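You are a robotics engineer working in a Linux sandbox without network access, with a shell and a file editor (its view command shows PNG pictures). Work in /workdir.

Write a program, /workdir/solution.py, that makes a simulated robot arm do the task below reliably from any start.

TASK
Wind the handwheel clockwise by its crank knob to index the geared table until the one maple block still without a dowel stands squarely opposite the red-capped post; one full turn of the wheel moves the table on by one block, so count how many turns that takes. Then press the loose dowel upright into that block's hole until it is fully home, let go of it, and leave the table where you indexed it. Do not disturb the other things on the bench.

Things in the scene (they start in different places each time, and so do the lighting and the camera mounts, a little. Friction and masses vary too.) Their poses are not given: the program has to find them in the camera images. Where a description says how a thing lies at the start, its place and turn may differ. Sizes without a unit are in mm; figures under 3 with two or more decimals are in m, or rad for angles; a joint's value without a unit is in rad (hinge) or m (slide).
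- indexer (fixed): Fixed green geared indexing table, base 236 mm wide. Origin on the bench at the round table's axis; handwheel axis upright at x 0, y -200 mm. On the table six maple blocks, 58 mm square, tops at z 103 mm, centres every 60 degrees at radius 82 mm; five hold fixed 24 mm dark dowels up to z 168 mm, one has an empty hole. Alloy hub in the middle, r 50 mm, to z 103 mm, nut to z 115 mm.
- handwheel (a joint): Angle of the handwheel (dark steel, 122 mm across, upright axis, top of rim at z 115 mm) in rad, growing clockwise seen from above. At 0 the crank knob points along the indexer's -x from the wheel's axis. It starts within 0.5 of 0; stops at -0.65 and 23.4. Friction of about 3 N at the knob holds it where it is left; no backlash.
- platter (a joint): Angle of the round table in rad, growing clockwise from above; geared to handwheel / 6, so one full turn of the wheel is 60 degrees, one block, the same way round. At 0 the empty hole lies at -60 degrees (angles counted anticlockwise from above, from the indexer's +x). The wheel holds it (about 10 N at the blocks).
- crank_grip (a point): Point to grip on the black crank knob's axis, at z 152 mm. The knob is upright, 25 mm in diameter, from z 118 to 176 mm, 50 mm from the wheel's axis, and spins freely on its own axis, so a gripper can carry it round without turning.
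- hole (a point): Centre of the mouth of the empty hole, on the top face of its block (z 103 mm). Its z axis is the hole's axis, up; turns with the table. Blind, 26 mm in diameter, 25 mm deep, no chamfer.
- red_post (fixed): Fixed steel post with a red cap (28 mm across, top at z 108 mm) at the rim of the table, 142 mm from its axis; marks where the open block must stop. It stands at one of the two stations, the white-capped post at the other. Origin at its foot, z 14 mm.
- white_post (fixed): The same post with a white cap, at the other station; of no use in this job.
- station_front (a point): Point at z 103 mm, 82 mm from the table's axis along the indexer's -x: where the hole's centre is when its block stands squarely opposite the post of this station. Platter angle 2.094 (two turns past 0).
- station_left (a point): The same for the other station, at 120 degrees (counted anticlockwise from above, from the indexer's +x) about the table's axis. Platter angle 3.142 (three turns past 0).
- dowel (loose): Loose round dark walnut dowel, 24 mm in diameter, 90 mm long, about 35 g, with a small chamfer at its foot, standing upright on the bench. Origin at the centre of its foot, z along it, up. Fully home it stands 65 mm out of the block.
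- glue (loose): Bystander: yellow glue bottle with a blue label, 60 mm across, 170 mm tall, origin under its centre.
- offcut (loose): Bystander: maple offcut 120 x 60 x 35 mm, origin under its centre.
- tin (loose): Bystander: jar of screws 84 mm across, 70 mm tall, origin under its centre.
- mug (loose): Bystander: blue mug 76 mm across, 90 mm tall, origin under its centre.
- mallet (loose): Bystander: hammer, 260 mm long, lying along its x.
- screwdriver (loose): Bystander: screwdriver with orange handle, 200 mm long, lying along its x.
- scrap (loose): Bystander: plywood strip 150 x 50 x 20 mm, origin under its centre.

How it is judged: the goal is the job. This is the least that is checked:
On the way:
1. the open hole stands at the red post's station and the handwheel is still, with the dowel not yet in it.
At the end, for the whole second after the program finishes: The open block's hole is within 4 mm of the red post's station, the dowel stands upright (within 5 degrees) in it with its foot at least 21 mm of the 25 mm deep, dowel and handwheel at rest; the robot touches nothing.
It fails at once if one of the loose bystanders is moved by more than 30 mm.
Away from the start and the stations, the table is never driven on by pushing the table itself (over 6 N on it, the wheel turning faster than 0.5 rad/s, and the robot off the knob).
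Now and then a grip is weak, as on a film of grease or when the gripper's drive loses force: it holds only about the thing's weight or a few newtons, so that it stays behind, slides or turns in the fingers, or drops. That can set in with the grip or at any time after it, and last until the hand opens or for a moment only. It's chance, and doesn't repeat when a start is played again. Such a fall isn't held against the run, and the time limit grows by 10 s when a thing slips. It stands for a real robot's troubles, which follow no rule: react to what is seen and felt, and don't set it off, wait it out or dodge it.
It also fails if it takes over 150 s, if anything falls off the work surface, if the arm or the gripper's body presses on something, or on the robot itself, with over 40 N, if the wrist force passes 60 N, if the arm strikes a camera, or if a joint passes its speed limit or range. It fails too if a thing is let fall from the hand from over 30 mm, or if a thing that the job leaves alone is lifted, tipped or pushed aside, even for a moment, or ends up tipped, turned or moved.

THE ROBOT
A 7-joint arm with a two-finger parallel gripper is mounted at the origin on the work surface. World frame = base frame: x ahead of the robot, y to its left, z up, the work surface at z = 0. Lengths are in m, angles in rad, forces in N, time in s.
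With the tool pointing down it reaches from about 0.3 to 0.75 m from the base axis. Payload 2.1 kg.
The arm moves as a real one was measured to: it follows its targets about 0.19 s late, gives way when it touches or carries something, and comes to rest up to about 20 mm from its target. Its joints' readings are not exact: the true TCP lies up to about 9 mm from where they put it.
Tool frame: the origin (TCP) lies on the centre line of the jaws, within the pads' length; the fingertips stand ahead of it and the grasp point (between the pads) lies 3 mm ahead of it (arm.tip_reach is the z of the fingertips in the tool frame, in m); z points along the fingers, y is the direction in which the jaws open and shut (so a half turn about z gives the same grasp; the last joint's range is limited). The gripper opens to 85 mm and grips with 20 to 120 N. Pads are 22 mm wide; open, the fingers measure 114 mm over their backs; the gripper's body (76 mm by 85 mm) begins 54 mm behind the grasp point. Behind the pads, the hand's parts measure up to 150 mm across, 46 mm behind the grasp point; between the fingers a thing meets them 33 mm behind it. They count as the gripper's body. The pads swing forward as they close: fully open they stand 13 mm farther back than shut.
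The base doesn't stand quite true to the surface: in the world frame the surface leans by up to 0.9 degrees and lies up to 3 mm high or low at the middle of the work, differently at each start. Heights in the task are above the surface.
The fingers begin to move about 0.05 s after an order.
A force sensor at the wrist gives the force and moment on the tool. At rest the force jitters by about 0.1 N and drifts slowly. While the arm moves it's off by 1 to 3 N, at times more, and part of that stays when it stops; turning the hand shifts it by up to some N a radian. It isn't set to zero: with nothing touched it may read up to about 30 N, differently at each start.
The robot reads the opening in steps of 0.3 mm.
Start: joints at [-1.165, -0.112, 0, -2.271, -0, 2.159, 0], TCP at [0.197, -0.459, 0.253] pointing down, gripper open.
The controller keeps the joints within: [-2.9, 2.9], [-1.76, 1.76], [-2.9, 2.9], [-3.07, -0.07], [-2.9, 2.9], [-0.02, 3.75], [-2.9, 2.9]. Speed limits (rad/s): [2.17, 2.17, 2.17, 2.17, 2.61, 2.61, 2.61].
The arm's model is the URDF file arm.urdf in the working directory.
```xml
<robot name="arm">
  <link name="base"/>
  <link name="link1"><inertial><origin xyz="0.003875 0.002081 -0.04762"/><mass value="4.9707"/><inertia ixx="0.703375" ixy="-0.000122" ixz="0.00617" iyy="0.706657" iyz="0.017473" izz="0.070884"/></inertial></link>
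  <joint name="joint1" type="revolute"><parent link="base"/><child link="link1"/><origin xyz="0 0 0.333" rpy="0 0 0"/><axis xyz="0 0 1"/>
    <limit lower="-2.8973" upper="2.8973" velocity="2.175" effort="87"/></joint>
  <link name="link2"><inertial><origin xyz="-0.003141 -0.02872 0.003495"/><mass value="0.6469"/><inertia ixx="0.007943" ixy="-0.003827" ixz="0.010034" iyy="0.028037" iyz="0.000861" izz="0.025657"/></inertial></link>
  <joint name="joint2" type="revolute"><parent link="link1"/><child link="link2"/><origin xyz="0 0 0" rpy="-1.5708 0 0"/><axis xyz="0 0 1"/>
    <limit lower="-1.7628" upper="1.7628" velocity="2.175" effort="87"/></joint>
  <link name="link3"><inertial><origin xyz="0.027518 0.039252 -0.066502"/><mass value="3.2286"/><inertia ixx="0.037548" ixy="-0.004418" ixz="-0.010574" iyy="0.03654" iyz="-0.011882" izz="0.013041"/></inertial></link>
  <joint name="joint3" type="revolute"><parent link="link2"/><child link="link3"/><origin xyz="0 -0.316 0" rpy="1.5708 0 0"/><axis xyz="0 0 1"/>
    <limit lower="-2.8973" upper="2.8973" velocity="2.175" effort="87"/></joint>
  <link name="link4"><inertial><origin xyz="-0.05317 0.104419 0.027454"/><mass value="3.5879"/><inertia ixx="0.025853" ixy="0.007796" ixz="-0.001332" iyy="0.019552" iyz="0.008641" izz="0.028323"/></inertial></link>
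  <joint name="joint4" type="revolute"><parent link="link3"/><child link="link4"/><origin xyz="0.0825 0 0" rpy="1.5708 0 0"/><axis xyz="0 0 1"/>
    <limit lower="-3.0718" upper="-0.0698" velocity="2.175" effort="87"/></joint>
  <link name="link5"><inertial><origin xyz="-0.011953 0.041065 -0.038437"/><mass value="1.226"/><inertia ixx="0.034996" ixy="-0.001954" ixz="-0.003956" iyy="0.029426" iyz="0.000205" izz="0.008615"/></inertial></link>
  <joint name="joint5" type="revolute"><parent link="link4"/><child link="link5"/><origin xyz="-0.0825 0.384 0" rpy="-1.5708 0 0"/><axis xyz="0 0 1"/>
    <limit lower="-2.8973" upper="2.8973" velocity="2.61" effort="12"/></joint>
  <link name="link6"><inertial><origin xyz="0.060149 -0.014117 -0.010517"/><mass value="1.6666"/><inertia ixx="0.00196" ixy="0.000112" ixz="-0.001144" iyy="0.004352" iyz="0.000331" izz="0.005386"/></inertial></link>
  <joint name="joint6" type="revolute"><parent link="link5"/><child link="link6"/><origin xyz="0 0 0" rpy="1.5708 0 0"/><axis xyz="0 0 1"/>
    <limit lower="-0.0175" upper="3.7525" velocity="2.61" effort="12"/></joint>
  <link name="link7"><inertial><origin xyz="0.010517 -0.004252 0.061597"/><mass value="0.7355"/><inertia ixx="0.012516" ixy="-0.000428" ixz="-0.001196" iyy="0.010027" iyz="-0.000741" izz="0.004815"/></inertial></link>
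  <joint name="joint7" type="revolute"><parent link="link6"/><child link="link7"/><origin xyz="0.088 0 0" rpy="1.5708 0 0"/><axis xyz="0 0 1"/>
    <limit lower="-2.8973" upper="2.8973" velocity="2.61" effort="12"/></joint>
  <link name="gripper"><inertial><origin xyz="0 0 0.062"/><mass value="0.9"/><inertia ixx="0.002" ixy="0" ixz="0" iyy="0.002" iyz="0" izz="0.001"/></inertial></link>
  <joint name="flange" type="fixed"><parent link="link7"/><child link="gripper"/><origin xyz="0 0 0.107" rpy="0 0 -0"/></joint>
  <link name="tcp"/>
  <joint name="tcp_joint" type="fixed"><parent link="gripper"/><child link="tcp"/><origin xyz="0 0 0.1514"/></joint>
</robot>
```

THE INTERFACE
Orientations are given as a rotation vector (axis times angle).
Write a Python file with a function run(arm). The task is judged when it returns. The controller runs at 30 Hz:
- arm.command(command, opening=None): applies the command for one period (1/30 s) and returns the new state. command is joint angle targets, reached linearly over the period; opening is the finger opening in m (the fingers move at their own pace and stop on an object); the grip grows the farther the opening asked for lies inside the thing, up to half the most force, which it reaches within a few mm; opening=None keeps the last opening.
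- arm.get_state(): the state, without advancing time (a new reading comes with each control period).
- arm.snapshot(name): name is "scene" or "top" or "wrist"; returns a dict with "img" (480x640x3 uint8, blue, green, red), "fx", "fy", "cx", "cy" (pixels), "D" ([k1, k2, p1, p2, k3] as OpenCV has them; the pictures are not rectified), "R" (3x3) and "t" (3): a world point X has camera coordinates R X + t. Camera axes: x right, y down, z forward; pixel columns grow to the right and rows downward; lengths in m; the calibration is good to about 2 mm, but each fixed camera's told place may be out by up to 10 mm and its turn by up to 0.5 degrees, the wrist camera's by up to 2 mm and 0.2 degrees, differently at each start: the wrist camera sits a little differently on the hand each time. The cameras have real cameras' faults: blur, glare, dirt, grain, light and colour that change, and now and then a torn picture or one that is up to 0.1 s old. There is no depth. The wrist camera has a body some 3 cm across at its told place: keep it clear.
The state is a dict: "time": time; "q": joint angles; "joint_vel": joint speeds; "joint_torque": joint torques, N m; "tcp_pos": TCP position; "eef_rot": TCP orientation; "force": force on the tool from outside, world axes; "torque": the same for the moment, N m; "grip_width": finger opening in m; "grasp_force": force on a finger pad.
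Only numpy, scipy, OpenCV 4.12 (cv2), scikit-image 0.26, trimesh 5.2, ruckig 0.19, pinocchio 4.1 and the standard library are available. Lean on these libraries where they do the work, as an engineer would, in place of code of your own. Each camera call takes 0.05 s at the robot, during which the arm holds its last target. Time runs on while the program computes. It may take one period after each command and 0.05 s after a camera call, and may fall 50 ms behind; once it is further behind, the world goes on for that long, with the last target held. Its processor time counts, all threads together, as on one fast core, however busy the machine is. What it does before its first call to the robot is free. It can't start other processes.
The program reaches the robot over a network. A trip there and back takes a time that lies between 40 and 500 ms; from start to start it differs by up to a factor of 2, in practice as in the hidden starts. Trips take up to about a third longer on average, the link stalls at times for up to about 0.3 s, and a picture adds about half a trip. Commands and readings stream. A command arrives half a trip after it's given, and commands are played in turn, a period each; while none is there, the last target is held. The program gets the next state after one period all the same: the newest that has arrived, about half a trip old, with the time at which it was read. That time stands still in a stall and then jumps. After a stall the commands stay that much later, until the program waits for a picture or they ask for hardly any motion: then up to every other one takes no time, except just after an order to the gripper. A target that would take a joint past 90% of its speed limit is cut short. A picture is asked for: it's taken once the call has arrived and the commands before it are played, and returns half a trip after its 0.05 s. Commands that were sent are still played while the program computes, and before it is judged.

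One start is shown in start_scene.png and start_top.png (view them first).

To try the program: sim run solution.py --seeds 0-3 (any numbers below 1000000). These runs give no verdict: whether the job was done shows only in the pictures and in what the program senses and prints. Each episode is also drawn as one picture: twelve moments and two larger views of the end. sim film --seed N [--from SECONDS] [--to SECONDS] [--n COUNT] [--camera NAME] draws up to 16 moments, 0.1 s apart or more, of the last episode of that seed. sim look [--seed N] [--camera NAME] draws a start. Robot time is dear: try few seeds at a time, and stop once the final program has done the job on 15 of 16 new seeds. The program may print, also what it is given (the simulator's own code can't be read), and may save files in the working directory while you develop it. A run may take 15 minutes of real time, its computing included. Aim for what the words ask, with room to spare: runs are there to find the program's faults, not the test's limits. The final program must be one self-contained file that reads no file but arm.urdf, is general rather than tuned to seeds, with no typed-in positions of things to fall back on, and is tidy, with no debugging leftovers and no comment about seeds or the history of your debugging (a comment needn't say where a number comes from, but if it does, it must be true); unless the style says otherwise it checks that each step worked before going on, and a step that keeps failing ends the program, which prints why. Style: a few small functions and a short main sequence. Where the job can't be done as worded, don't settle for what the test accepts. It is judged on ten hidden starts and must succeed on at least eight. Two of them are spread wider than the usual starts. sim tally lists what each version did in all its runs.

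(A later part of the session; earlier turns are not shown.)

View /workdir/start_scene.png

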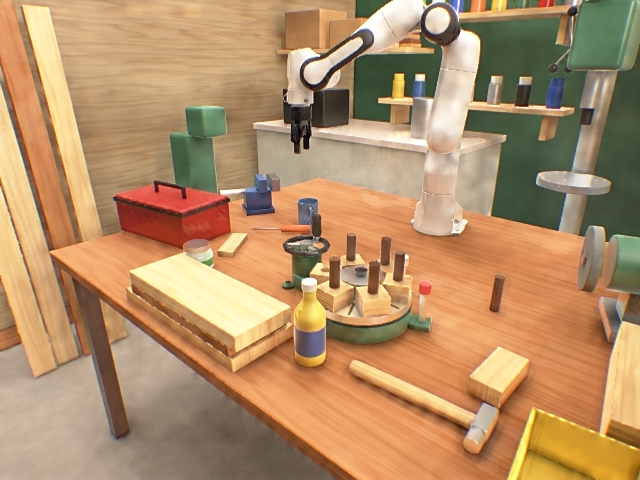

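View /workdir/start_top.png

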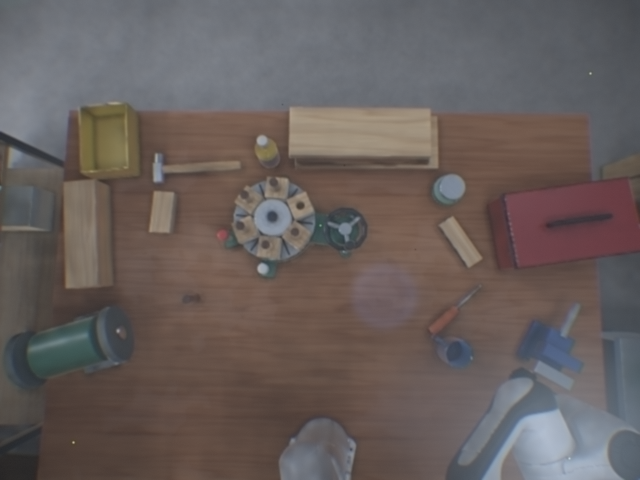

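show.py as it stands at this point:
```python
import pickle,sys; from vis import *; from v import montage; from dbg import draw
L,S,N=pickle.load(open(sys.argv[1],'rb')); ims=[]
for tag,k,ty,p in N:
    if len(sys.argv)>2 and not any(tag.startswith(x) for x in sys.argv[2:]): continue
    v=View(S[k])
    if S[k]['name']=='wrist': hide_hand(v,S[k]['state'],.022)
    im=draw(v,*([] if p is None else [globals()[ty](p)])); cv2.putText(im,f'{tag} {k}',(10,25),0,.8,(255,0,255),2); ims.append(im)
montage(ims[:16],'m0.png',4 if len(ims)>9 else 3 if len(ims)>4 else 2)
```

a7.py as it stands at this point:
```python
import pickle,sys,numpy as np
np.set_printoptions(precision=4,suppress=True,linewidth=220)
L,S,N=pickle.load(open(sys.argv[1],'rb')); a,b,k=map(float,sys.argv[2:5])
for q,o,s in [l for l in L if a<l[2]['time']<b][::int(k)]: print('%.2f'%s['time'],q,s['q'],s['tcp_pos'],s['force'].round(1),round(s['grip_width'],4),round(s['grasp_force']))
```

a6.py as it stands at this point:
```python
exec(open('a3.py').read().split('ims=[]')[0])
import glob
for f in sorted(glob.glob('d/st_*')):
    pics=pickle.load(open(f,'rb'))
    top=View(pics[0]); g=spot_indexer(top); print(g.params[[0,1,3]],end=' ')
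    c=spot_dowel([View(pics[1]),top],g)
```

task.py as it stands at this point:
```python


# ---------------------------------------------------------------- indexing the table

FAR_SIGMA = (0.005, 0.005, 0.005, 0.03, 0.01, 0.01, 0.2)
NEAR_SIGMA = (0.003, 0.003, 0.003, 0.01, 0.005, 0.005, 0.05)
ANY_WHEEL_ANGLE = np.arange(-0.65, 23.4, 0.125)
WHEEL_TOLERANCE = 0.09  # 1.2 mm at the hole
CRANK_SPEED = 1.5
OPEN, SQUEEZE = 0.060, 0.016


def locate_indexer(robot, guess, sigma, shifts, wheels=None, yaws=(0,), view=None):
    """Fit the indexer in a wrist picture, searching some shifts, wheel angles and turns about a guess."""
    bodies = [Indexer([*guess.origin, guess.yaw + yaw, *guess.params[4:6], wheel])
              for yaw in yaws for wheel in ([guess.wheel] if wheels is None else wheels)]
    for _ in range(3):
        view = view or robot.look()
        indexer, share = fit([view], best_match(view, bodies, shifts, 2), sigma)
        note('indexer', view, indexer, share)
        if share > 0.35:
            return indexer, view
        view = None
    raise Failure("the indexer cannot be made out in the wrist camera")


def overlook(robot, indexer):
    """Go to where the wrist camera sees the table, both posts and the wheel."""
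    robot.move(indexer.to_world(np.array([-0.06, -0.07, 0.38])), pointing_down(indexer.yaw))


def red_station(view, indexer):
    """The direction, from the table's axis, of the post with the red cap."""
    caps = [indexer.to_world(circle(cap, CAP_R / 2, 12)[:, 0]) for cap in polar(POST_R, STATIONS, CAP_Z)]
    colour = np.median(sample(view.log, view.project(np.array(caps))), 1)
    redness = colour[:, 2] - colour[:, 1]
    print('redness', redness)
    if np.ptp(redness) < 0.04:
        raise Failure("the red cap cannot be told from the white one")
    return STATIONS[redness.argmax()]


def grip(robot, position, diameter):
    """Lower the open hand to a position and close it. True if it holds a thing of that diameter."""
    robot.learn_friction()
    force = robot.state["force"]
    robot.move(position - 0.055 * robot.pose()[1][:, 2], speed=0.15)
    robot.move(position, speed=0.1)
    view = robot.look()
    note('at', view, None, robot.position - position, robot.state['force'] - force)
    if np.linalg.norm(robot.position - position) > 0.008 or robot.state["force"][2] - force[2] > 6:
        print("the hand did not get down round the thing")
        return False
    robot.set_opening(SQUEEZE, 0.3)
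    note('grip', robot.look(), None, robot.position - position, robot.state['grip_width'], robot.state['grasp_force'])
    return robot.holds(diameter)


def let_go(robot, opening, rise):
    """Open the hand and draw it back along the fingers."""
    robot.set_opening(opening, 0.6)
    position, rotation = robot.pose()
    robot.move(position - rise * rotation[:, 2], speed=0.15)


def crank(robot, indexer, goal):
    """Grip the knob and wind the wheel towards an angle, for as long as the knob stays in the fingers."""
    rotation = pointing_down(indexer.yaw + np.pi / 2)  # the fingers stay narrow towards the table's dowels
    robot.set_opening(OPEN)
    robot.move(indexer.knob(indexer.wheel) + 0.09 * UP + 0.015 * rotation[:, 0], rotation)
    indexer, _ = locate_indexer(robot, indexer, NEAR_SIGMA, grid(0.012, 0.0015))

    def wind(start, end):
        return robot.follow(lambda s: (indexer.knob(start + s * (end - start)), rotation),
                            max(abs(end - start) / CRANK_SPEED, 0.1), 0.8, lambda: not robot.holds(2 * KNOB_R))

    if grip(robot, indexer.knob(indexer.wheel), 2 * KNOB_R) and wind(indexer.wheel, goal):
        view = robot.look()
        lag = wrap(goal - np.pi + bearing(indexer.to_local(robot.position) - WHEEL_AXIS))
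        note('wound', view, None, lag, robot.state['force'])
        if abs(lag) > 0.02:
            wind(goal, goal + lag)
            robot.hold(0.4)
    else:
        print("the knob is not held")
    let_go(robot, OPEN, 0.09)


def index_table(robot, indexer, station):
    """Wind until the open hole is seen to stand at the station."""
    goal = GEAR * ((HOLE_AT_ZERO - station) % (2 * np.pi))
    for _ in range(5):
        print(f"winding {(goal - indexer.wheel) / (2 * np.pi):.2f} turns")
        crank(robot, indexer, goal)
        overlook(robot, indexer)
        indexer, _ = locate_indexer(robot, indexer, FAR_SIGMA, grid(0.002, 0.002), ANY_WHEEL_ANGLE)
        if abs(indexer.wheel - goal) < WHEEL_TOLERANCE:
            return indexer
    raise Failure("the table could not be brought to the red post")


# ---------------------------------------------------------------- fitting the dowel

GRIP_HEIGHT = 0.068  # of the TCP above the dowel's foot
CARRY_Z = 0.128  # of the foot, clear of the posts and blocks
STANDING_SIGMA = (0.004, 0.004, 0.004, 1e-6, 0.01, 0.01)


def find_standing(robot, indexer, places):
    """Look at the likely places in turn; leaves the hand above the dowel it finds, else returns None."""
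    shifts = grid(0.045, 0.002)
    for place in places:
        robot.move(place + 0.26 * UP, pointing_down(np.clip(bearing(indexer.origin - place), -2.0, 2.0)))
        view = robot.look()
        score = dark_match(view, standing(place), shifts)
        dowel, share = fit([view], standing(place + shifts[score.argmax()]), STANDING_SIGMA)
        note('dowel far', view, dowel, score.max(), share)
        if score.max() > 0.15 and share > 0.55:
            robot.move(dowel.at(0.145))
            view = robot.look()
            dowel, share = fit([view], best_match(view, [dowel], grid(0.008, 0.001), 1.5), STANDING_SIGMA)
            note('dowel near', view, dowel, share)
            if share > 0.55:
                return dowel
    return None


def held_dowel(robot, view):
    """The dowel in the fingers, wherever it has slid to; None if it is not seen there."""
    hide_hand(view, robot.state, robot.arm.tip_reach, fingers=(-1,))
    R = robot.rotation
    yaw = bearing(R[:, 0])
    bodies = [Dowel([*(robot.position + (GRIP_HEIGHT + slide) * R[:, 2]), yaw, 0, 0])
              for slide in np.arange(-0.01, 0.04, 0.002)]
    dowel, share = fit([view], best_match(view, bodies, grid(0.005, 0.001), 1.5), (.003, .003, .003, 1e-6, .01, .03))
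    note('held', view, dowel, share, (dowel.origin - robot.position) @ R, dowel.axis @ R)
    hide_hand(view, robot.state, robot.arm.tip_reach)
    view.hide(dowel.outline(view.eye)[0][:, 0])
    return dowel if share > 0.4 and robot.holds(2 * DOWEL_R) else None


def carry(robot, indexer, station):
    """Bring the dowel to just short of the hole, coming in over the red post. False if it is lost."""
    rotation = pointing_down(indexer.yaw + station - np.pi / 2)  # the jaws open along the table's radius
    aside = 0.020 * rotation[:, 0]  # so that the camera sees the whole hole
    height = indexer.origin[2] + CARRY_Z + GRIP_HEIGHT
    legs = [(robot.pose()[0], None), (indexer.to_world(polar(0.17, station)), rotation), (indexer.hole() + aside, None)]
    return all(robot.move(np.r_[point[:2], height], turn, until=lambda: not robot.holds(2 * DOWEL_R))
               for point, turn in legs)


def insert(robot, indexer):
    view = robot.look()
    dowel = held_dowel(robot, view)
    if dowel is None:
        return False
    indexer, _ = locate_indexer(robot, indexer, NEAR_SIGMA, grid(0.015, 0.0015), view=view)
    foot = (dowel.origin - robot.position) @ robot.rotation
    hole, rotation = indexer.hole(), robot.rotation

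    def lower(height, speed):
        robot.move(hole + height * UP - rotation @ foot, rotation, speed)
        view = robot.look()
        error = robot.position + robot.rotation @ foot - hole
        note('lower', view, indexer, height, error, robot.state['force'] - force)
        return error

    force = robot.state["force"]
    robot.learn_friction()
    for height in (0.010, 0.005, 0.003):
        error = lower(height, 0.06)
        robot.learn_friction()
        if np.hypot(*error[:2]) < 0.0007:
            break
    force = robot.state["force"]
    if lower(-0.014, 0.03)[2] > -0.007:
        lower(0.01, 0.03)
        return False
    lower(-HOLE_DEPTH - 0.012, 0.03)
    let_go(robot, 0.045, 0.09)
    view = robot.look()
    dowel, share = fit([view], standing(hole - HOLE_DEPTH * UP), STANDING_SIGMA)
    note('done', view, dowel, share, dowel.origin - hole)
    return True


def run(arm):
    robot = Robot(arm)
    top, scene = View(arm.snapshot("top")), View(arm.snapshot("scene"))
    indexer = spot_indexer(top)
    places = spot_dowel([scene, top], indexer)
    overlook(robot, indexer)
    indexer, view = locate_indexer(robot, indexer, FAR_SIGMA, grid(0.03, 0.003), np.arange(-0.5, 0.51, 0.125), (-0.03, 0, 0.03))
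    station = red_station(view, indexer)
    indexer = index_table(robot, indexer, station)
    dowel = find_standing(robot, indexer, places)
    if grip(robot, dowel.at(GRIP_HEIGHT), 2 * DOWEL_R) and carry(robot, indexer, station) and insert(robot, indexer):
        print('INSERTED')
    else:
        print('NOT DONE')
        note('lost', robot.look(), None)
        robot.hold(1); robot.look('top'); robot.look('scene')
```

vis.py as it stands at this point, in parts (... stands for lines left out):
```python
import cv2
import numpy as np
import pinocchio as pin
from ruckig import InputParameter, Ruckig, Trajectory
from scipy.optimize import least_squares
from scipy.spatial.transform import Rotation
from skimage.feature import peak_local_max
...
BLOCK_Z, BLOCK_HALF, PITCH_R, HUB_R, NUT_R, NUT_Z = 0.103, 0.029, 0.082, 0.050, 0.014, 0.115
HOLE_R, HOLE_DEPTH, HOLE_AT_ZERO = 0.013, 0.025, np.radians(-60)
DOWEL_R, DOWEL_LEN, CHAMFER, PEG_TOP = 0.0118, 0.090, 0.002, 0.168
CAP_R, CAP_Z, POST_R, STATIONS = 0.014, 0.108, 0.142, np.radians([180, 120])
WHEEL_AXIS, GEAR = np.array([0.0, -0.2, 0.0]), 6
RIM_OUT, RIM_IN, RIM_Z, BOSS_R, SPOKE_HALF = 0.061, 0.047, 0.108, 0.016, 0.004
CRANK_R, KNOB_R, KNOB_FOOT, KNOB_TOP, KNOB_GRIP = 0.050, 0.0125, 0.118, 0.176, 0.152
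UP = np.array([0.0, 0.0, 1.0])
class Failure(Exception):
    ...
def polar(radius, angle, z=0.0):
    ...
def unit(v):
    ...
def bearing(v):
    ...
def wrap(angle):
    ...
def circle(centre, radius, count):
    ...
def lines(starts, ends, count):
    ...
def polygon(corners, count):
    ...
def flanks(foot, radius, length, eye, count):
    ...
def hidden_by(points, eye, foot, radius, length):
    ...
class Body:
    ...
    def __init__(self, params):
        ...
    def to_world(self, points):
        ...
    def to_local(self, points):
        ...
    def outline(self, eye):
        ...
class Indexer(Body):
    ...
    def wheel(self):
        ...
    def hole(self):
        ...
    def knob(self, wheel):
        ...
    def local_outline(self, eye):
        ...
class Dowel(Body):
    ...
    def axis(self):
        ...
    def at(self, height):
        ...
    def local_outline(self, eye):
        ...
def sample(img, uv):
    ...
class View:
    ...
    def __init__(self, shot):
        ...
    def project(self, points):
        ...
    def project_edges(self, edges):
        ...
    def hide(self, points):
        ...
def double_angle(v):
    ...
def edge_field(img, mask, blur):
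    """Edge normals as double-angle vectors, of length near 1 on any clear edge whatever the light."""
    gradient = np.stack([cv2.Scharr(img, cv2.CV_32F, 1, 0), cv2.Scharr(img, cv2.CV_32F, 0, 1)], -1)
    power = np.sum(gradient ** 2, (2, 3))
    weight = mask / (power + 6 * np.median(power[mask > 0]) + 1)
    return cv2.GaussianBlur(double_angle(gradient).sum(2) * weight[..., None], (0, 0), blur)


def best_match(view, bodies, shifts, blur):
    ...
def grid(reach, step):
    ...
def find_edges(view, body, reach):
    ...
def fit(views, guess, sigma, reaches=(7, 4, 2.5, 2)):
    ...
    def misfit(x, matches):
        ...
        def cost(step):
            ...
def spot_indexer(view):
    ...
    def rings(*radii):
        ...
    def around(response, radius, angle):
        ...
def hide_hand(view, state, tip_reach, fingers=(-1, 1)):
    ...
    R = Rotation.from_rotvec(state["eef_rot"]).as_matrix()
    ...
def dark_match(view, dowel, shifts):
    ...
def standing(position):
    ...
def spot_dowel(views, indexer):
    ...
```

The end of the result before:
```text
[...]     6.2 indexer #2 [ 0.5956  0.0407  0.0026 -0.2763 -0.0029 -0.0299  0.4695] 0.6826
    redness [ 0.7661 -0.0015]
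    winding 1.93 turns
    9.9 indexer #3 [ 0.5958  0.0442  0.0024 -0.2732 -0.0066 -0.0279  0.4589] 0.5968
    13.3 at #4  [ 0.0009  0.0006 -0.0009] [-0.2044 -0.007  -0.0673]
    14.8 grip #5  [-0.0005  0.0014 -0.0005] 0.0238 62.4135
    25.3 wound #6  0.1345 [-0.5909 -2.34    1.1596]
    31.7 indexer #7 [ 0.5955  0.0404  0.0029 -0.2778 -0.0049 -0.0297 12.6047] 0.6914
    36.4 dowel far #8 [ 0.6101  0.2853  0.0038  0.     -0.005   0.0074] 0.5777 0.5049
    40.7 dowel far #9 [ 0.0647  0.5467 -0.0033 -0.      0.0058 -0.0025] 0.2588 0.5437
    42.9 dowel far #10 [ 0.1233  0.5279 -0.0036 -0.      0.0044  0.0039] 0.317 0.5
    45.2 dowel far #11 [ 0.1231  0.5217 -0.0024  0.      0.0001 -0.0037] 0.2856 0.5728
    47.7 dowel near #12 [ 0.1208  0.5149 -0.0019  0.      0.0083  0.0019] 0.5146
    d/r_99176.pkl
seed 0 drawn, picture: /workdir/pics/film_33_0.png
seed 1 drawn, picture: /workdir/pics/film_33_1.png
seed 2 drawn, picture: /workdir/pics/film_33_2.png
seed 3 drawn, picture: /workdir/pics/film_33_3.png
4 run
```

```bash
cd /workdir; python show.py d/r_99176.pkl dowel; cp m0.png m1.png; python show.py d/r_77207.pkl dowel held done lower
```

View /workdir/m1.png

View /workdir/m0.png

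View /workdir/pics/film_33_1.png

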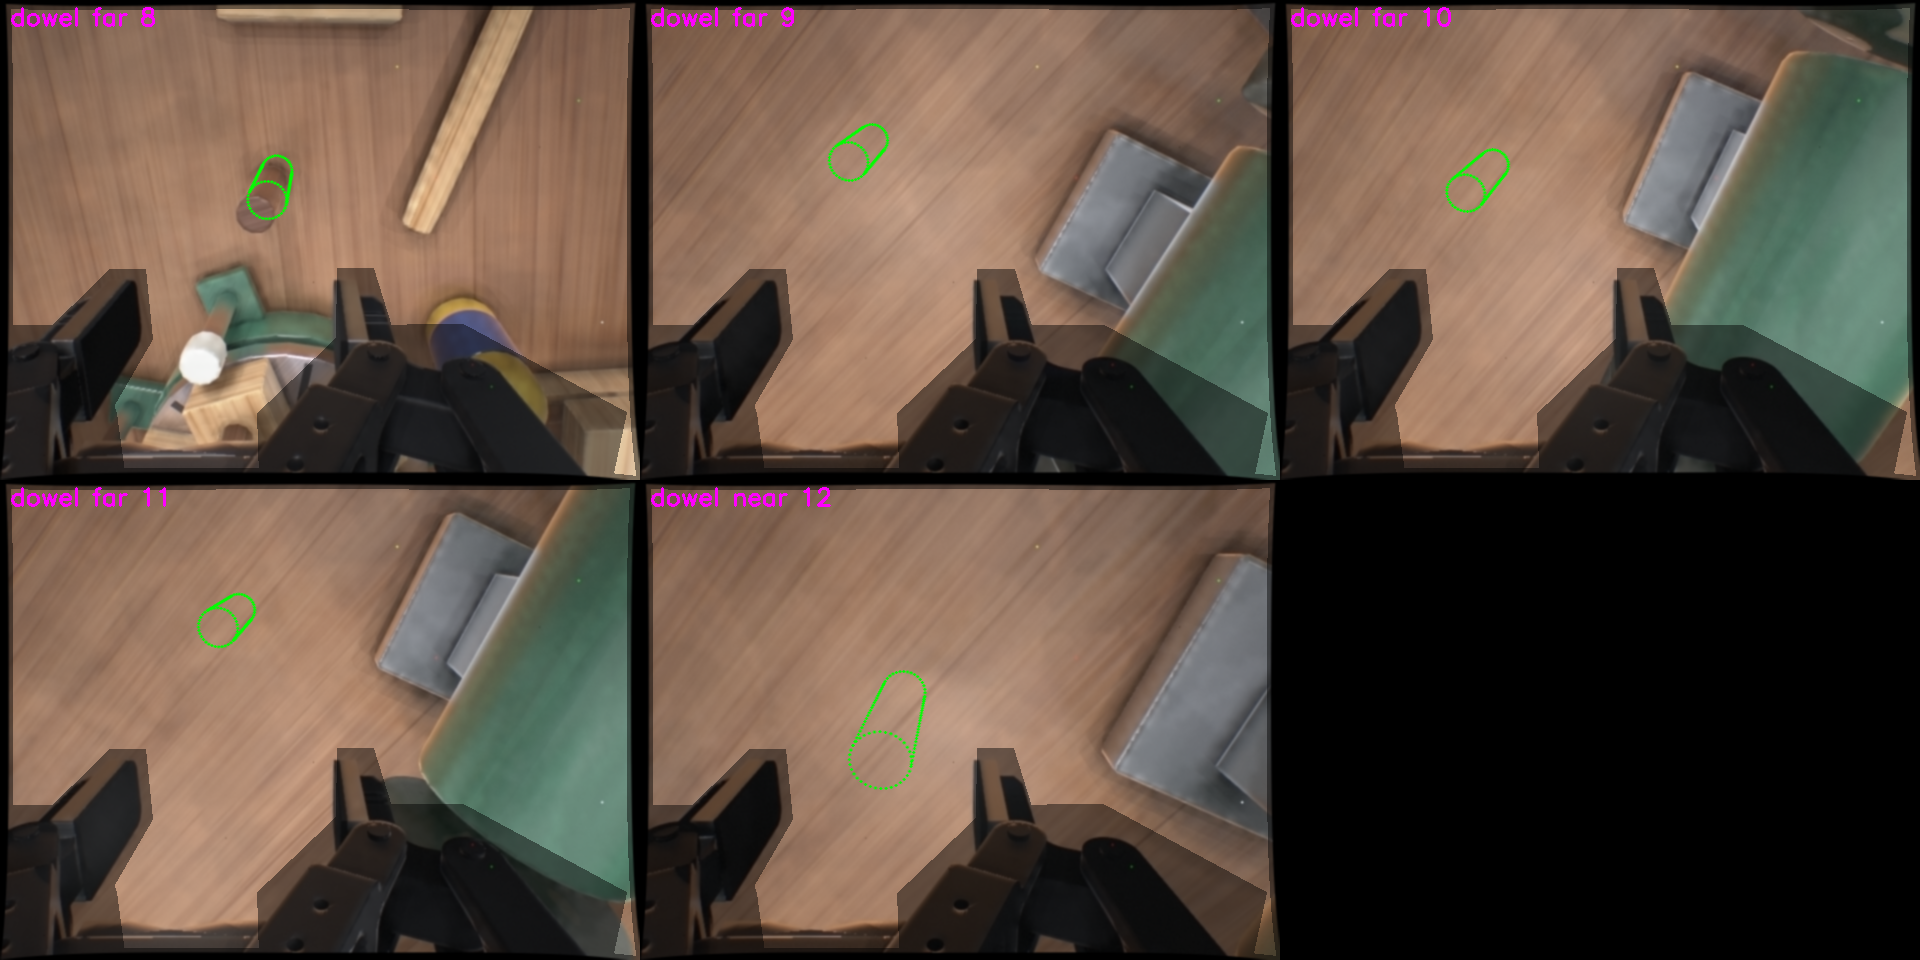

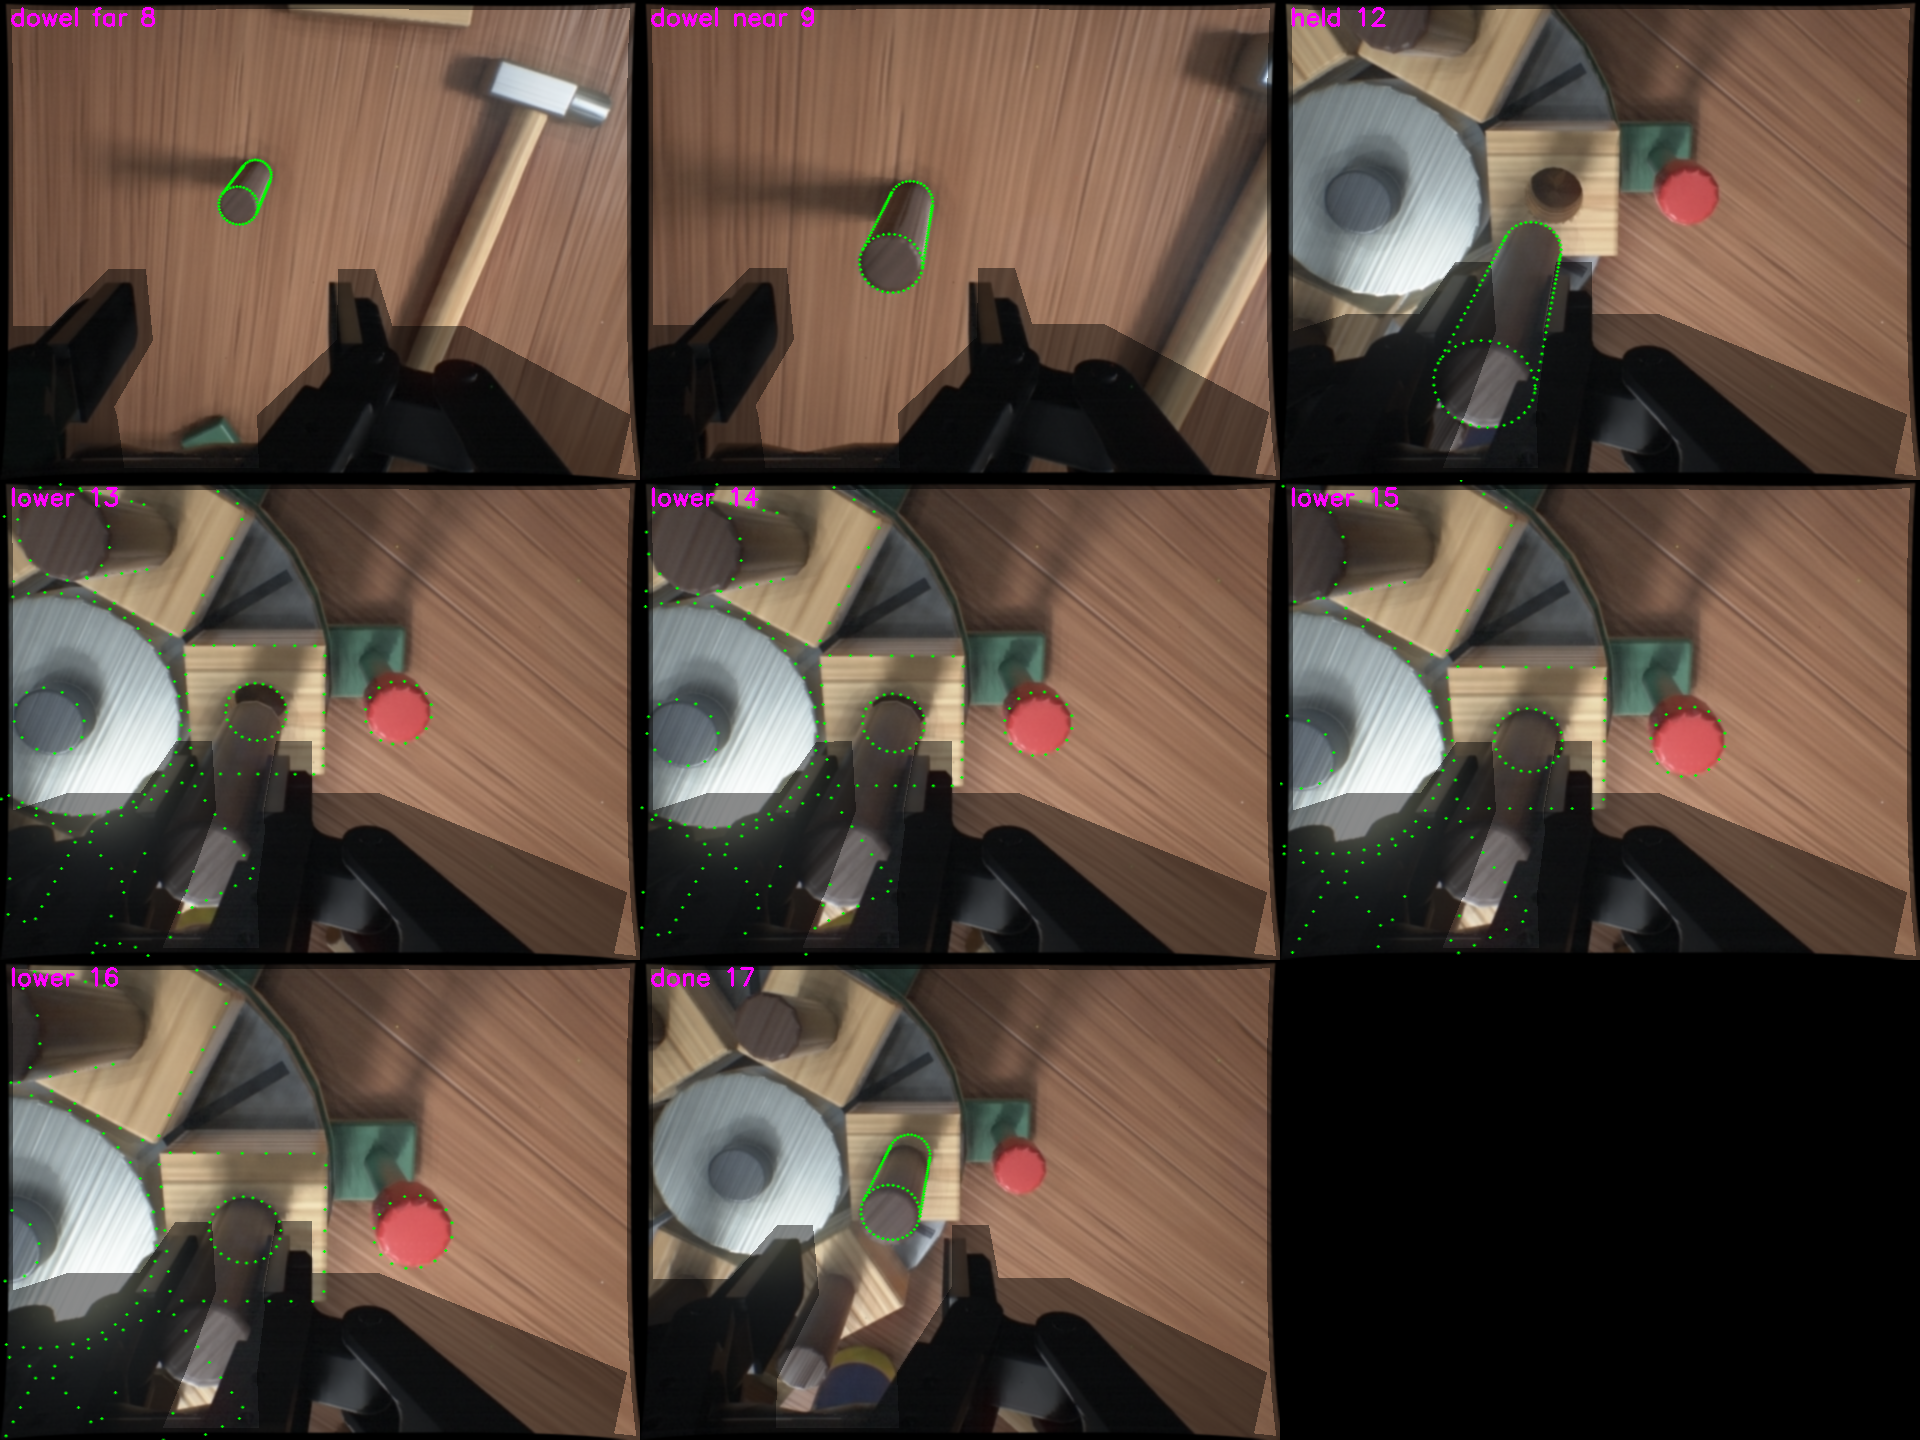

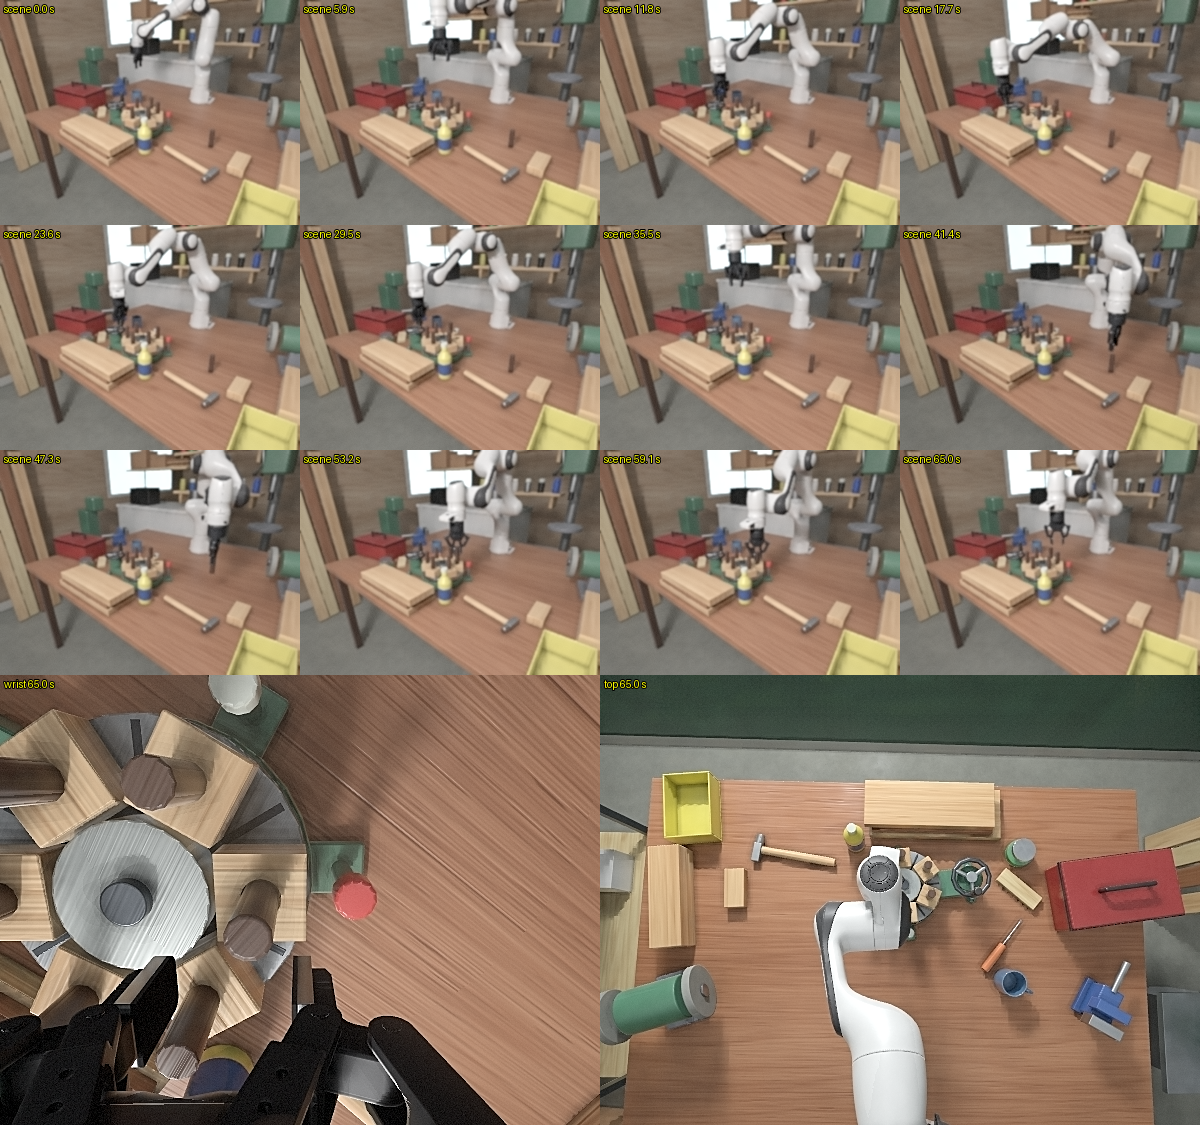

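```bash
cd /workdir; python a7.py d/r_52794.pkl 43.7 61 9 | cut -c1-6,122-; cat > a12.py <<'E'
import pickle,sys,glob; from vis import *
np.set_printoptions(precision=4,suppress=True,linewidth=220)
def sc(v,b):
    e,vis=b.outline(v.eye); uv,n=v.project_edges(e[vis]); m=sample(v.mask,uv[None])[0]>.99
    return np.mean(np.sum(sample(edge_field(v.img,v.mask,.7),uv[None])[0]*double_angle(n),1)[m])
for f in glob.glob('d/r_*'):
    L,S,N=pickle.load(open(f,'rb'))
    for tag,k,ty,p in N:
        if tag in('indexer','dowel far','dowel near','held','done'):
            v=View(S[k]); hide_hand(v,S[k]['state'],.022,(-1,) if tag=='held' else (-1,1)); b=globals()[ty](p)
            print(f,tag,k,'%.2f'%sc(v,b),end=' ')
            if tag=='dowel far':
                for off in ([0.01,0.01,0],[0.02,.1,0],[-0.02,-.1,0]):
                    g=standing(b.origin+off); d,q=fit([v],best_match(v,[g],grid(.045,.0015),1.2),(0.004, 0.004, 0.004, 1e-6, 0.01, 0.01)); print(d.origin-b.origin,'%.2f'%sc(v,d),end=' ')
            print()
E
python a12.py
```

```text
43.80  [0.5719 0.3642 0.0732] [ -0.4  -3.5 -13.5] 0.0601 0
44.14  [0.5719 0.3641 0.0732] [ -0.4  -3.5 -13.4] 0.0601 0
44.52  [0.5719 0.3641 0.0732] [ -0.5  -3.6 -13.6] 0.0356 0
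45.48  [0.5722 0.3643 0.0735] [ -0.5  -3.4 -14. ] 0.0235 22
45.82  [0.5722 0.3643 0.0735] [ -0.5  -3.4 -13.9] 0.0235 22
46.13  [0.5716 0.364  0.0739] [ -0.8  -3.6 -14.4] 0.0235 22
46.39  [0.5719 0.364  0.0995] [ -1.6  -4.5 -15.4] 0.0235 22
46.73  [0.5721 0.3638 0.184 ] [ -1.7  -4.7 -12.7] 0.0235 22
46.96  [0.5704 0.3628 0.2059] [ -0.   -3.6 -12.9] 0.0235 22
47.24  [0.5701 0.3609 0.2007] [ -0.8  -3.1 -14.5] 0.0235 22
47.58  [0.5669 0.3378 0.1962] [ -1.   -3.4 -13.9] 0.0235 22
47.90  [0.5561 0.3095 0.199 ] [ -1.1  -2.9 -13.3] 0.0235 22
48.22  [0.5446 0.2809 0.1991] [ -1.4  -2.8 -15.1] 0.0235 22
48.53  [0.5332 0.2529 0.1998] [ -0.6  -3.6 -14.4] 0.0235 22
48.81  [0.5251 0.2368 0.2   ] [ -0.1  -3.2 -14.9] 0.0235 22
49.10  [0.5166 0.2129 0.2002] [ -0.9  -3.2 -13.1] 0.0235 22
49.39  [0.5128 0.2078 0.2015] [ -0.4  -2.8 -14.1] 0.0235 22
49.73  [0.5246 0.1763 0.2013] [  0.4  -1.6 -13.8] 0.0235 22
49.98  [0.5443 0.1328 0.2016] [  0.4  -4.8 -13.4] 0.0235 22
51.24  [0.5499 0.1249 0.2004] [ -0.5  -3.  -14. ] 0.0235 22
51.49  [0.5499 0.1249 0.2003] [ -0.5  -2.9 -13.8] 0.0235 22
51.77  [0.5506 0.1254 0.1997] [ -0.5  -2.8 -13.5] 0.0235 22
52.10  [0.5427 0.1276 0.1886] [  0.5  -3.4 -13.6] 0.0235 22
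53.12  [0.5349 0.1284 0.1827] [ -0.4  -3.3 -14.1] 0.0235 22
53.44  [0.5349 0.1284 0.1826] [ -0.5  -3.1 -14. ] 0.0235 22
53.74  [0.5348 0.1285 0.1826] [ -0.2  -3.1 -13.9] 0.0235 22
54.03  [0.5334 0.1281 0.1802] [ -0.4  -3.1 -13.8] 0.0235 22
55.16  [0.5322 0.1278 0.177 ] [ -0.5  -3.1 -13.9] 0.0235 22
55.44  [0.5322 0.1278 0.177 ] [ -0.4  -3.1 -13.8] 0.0235 22
55.65  [0.5322 0.1278 0.177 ] [ -0.4  -3.1 -13.8] 0.0235 22
56.03  [0.5323 0.1278 0.1746] [ -1.   -3.5 -14.1] 0.0235 22
56.35  [0.5322 0.1281 0.1659] [ -0.5  -3.1 -14.1] 0.0235 23
56.51  [0.5324 0.1283 0.1624] [ -0.6  -2.5 -13.9] 0.0235 23
57.64  [0.5324 0.1283 0.1579] [ -0.7  -2.7 -13.9] 0.0235 22
57.93  [0.5324 0.1283 0.1579] [ -0.6  -2.7 -14. ] 0.0235 22
58.23  [0.5325 0.1283 0.1575] [ -0.6  -2.7 -13.8] 0.0235 22
58.50  [0.5323 0.1283 0.1525] [ -0.9  -3.  -13.7] 0.0235 22
58.82  [0.533  0.1286 0.1454] [ -1.2  -2.3 -11.5] 0.0235 22
59.13  [0.5334 0.1287 0.1442] [-2.6 -2.9 -7. ] 0.0226 58
60.14  [0.5334 0.1288 0.1442] [-2.5 -3.  -7.1] 0.0226 58
60.45  [0.5334 0.1287 0.1442] [-2.5 -2.9 -7. ] 0.0226 58
60.65  [0.5326 0.1285 0.1387] [  0.1  -2.8 -13.1] 0.0448 0
d/r_99176.pkl indexer 2 0.72 
d/r_99176.pkl indexer 3 0.68 
d/r_99176.pkl indexer 7 0.72 
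d/r_99176.pkl dowel far 8 0.20 [-0.0075 -0.0098 -0.0012] 0.47 [ 0.0139  0.1184 -0.0003] 0.47 [-0.06   -0.1097  0.0022] 0.42 
d/r_99176.pkl dowel far 9 0.13 [ 0.0189  0.0522 -0.0052] 0.23 [ 0.019   0.0519 -0.0053] 0.23 [ 0.018  -0.077  -0.0007] 0.23 
d/r_99176.pkl dowel far 10 0.30 [0.0002 0.0122 0.    ] 0.32 [ 0.0422  0.0847 -0.0033] 0.06 [-0.0005 -0.0557 -0.0024] 0.27 
d/r_99176.pkl dowel far 11 0.30 [-0.0029  0.0182  0.0018] 0.27 [ 0.0205  0.0803 -0.0019] 0.21 [-0.0005 -0.0598 -0.0007] 0.23 
d/r_99176.pkl dowel near 12 0.09 
d/r_52794.pkl indexer 2 0.68 
d/r_52794.pkl indexer 3 0.67 
d/r_52794.pkl indexer 7 0.68 
d/r_52794.pkl dowel far 8 0.54 [0.     0.0003 0.0013] 0.54 [-0.0157  0.0834  0.0004] 0.34 [ 0.0143 -0.0809  0.0043] 0.27 
d/r_52794.pkl dowel near 9 0.64 
d/r_52794.pkl held 12 0.43 
d/r_52794.pkl indexer 12 0.55 
d/r_52794.pkl done 17 0.45 
d/r_37542.pkl indexer 2 0.62 
d/r_37542.pkl indexer 3 0.73 
d/r_37542.pkl indexer 7 0.60 
d/r_37542.pkl dowel far 8 0.74 [-0.0001  0.0002  0.001 ] 0.75 [-0.0179  0.0821  0.0073] 0.20 [ 0.0225 -0.0971  0.0072] 0.22 
d/r_37542.pkl dowel near 9 0.75 
d/r_37542.pkl held 12 0.65 
d/r_37542.pkl indexer 12 0.54 
d/r_37542.pkl done 16 0.70 
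d/r_77207.pkl indexer 2 0.71 
d/r_77207.pkl indexer 3 0.63 
d/r_77207.pkl indexer 7 0.71 
d/r_77207.pkl dowel far 8 0.50 [0.0001 0.0004 0.0017] 0.50 [0.0683 0.1372 0.0006] 0.28 [ 0.0226 -0.1304  0.003 ] 0.20 
d/r_77207.pkl dowel near 9 0.61 
d/r_77207.pkl held 12 0.32 
d/r_77207.pkl indexer 12 0.51 
d/r_77207.pkl done 17 0.42
```

```bash
cd /workdir; python - <<'E'
s=open('vis.py').read()
s=s.replace('''    """Edge normals as double-angle vectors, of length near 1 on any clear edge whatever the light."""''','''    """Edge normals as double-angle vectors, alike on any clear edge whatever the light, less the wood grain."""''')
s=s.replace('''    return cv2.GaussianBlur(double_angle(gradient).sum(2) * weight[..., None], (0, 0), blur)''','''    field = double_angle(gradient).sum(2) * weight[..., None]
    return cv2.GaussianBlur(field, (0, 0), blur) - cv2.blur(field, (21, 21))''')
open('vis.py','w').write(s)
E
sed -i "s/^            print()/            if tag=='dowel near':\n                for off in ([0.02,.07,0],[-0.02,-.07,0]):\n                    g=standing(b.origin+off); d,q=fit([v],best_match(v,[g],grid(.03,.001),1.2),(0.004, 0.004, 0.004, 1e-6, 0.01, 0.01)); print('%.2f'%sc(v,d),end=' ')\n            print()/" a12.py; python a12.py; python a6.py | cut -c1-60 | head -30
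```

```text
d/r_99176.pkl indexer 2 0.47 
d/r_99176.pkl indexer 3 0.38 
d/r_99176.pkl indexer 7 0.49 
d/r_99176.pkl dowel far 8 0.10 [-0.0075 -0.0098 -0.0012] 0.31 [0.0309 0.1196 0.0003] 0.23 [-0.06   -0.1097  0.0022] 0.28 
d/r_99176.pkl dowel far 9 0.06 [ 0.019   0.0522 -0.0048] 0.15 [0.0206 0.115  0.0052] 0.12 [-0.0055 -0.0778  0.0089] 0.11 
d/r_99176.pkl dowel far 10 0.16 [0.0204 0.0283 0.0079] 0.12 [ 0.0422  0.0847 -0.0033] 0.05 [-0.0005 -0.0557 -0.0024] 0.14 
d/r_99176.pkl dowel far 11 0.16 [0.0206 0.0098 0.003 ] 0.17 [ 0.0205  0.0803 -0.0019] 0.14 [-0.0005 -0.0601 -0.0004] 0.13 
d/r_99176.pkl dowel near 12 0.04 0.04 0.08 
d/r_52794.pkl indexer 2 0.46 
d/r_52794.pkl indexer 3 0.38 
d/r_52794.pkl indexer 7 0.47 
d/r_52794.pkl dowel far 8 0.36 [0.     0.0003 0.0013] 0.35 [0.0204 0.0737 0.0011] 0.17 [ 0.0143 -0.0809  0.0043] 0.17 
d/r_52794.pkl dowel near 9 0.38 0.06 0.08 
d/r_52794.pkl held 12 0.28 
d/r_52794.pkl indexer 12 0.31 
d/r_52794.pkl done 17 0.31 
d/r_37542.pkl indexer 2 0.42 
d/r_37542.pkl indexer 3 0.39 
d/r_37542.pkl indexer 7 0.41 
d/r_37542.pkl dowel far 8 0.52 [-0.0001  0.0002  0.001 ] 0.52 [-0.0179  0.0821  0.0073] 0.17 [ 0.0225 -0.0971  0.0072] 0.16 
d/r_37542.pkl dowel near 9 0.49 0.09 0.14 
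d/r_37542.pkl held 12 0.43 
d/r_37542.pkl indexer 12 0.32 
d/r_37542.pkl done 16 0.48 
d/r_77207.pkl indexer 2 0.48 
d/r_77207.pkl indexer 3 0.34 
d/r_77207.pkl indexer 7 0.49 
d/r_77207.pkl dowel far 8 0.34 [0.0001 0.0004 0.0017] 0.34 [ 0.0371  0.1015 -0.0042] 0.06 [ 0.0226 -0.1304  0.003 ] 0.11 
d/r_77207.pkl dowel near 9 0.39 0.05 0.12 
d/r_77207.pkl held 12 0.21 
d/r_77207.pkl indexer 12 0.30 
d/r_77207.pkl done 17 0.26 
[ 0.616  0.008 -0.192] dowel cands [[0.47, 0.4, 0.85, 1.31],
[ 0.56    0.1    -0.2269] dowel cands [[0.42, 0.47, 0.84, 1.
[ 0.586  -0.032  -0.0698] dowel cands [[0.6, 0.27, 0.89, 1.3
[ 0.562  -0.006  -0.2618] dowel cands [[0.51, 0.24, 0.94, 1.
[ 0.57    0.056  -0.1745] dowel cands [[0.35, 0.32, 0.79, 1.
[ 0.596   0.     -0.1396] dowel cands [[0.56, 0.23, 0.87, 1.
[ 0.548   0.032  -0.1396] dowel cands [[0.41, 0.25, 0.86, 1.
[ 0.582   0.02   -0.0873] dowel cands [[0.41, 0.27, 0.86, 1.
[ 0.572   0.026  -0.2793] dowel cands [[0.46, 0.19, 0.89, 1.
[ 0.518   0.124  -0.2793] dowel cands [[0.35, 0.29, 0.77, 1.
[ 0.606  -0.074  -0.1396] dowel cands [[0.5, 0.22, 0.97, 1.3
[0.64   0.136  0.0349] dowel cands [[0.53, 0.31, 0.83, 1.3],
[ 0.622   0.036  -0.1745] dowel cands [[0.56, 0.25, 0.92, 1.
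[ 0.564  -0.086   0.0873] dowel cands [[0.54, 0.27, 0.89, 1.
[ 0.57   -0.012  -0.1571] dowel cands [[0.54, 0.39, 0.72, 1.
[ 0.588   0.016  -0.2793] dowel cands [[0.45, 0.35, 0.78, 1.
[ 0.576  -0.026  -0.0349] dowel cands [[0.4, 0.3, 0.79, 1.23
[ 0.598   0.05   -0.0175] dowel cands [[0.5, 0.25, 0.91, 1.3
[ 0.608   0.004  -0.2094] dowel cands [[0.51, 0.39, 0.7, 1.1
[0.572  0.064  0.0175] dowel cands [[0.53, 0.41, 0.83, 1.3],
[ 0.604   0.046  -0.1396] dowel cands [[0.58, 0.35, 0.83, 1.
[ 0.632  0.048 -0.192] dowel cands [[0.49, 0.38, 0.71, 1.12]
[ 0.55    0.036  -0.0524] dowel cands [[0.47, 0.32, 0.67, 1.
[ 0.574  -0.012  -0.2269] dowel cands [[0.58, 0.34, 0.74, 1.
```

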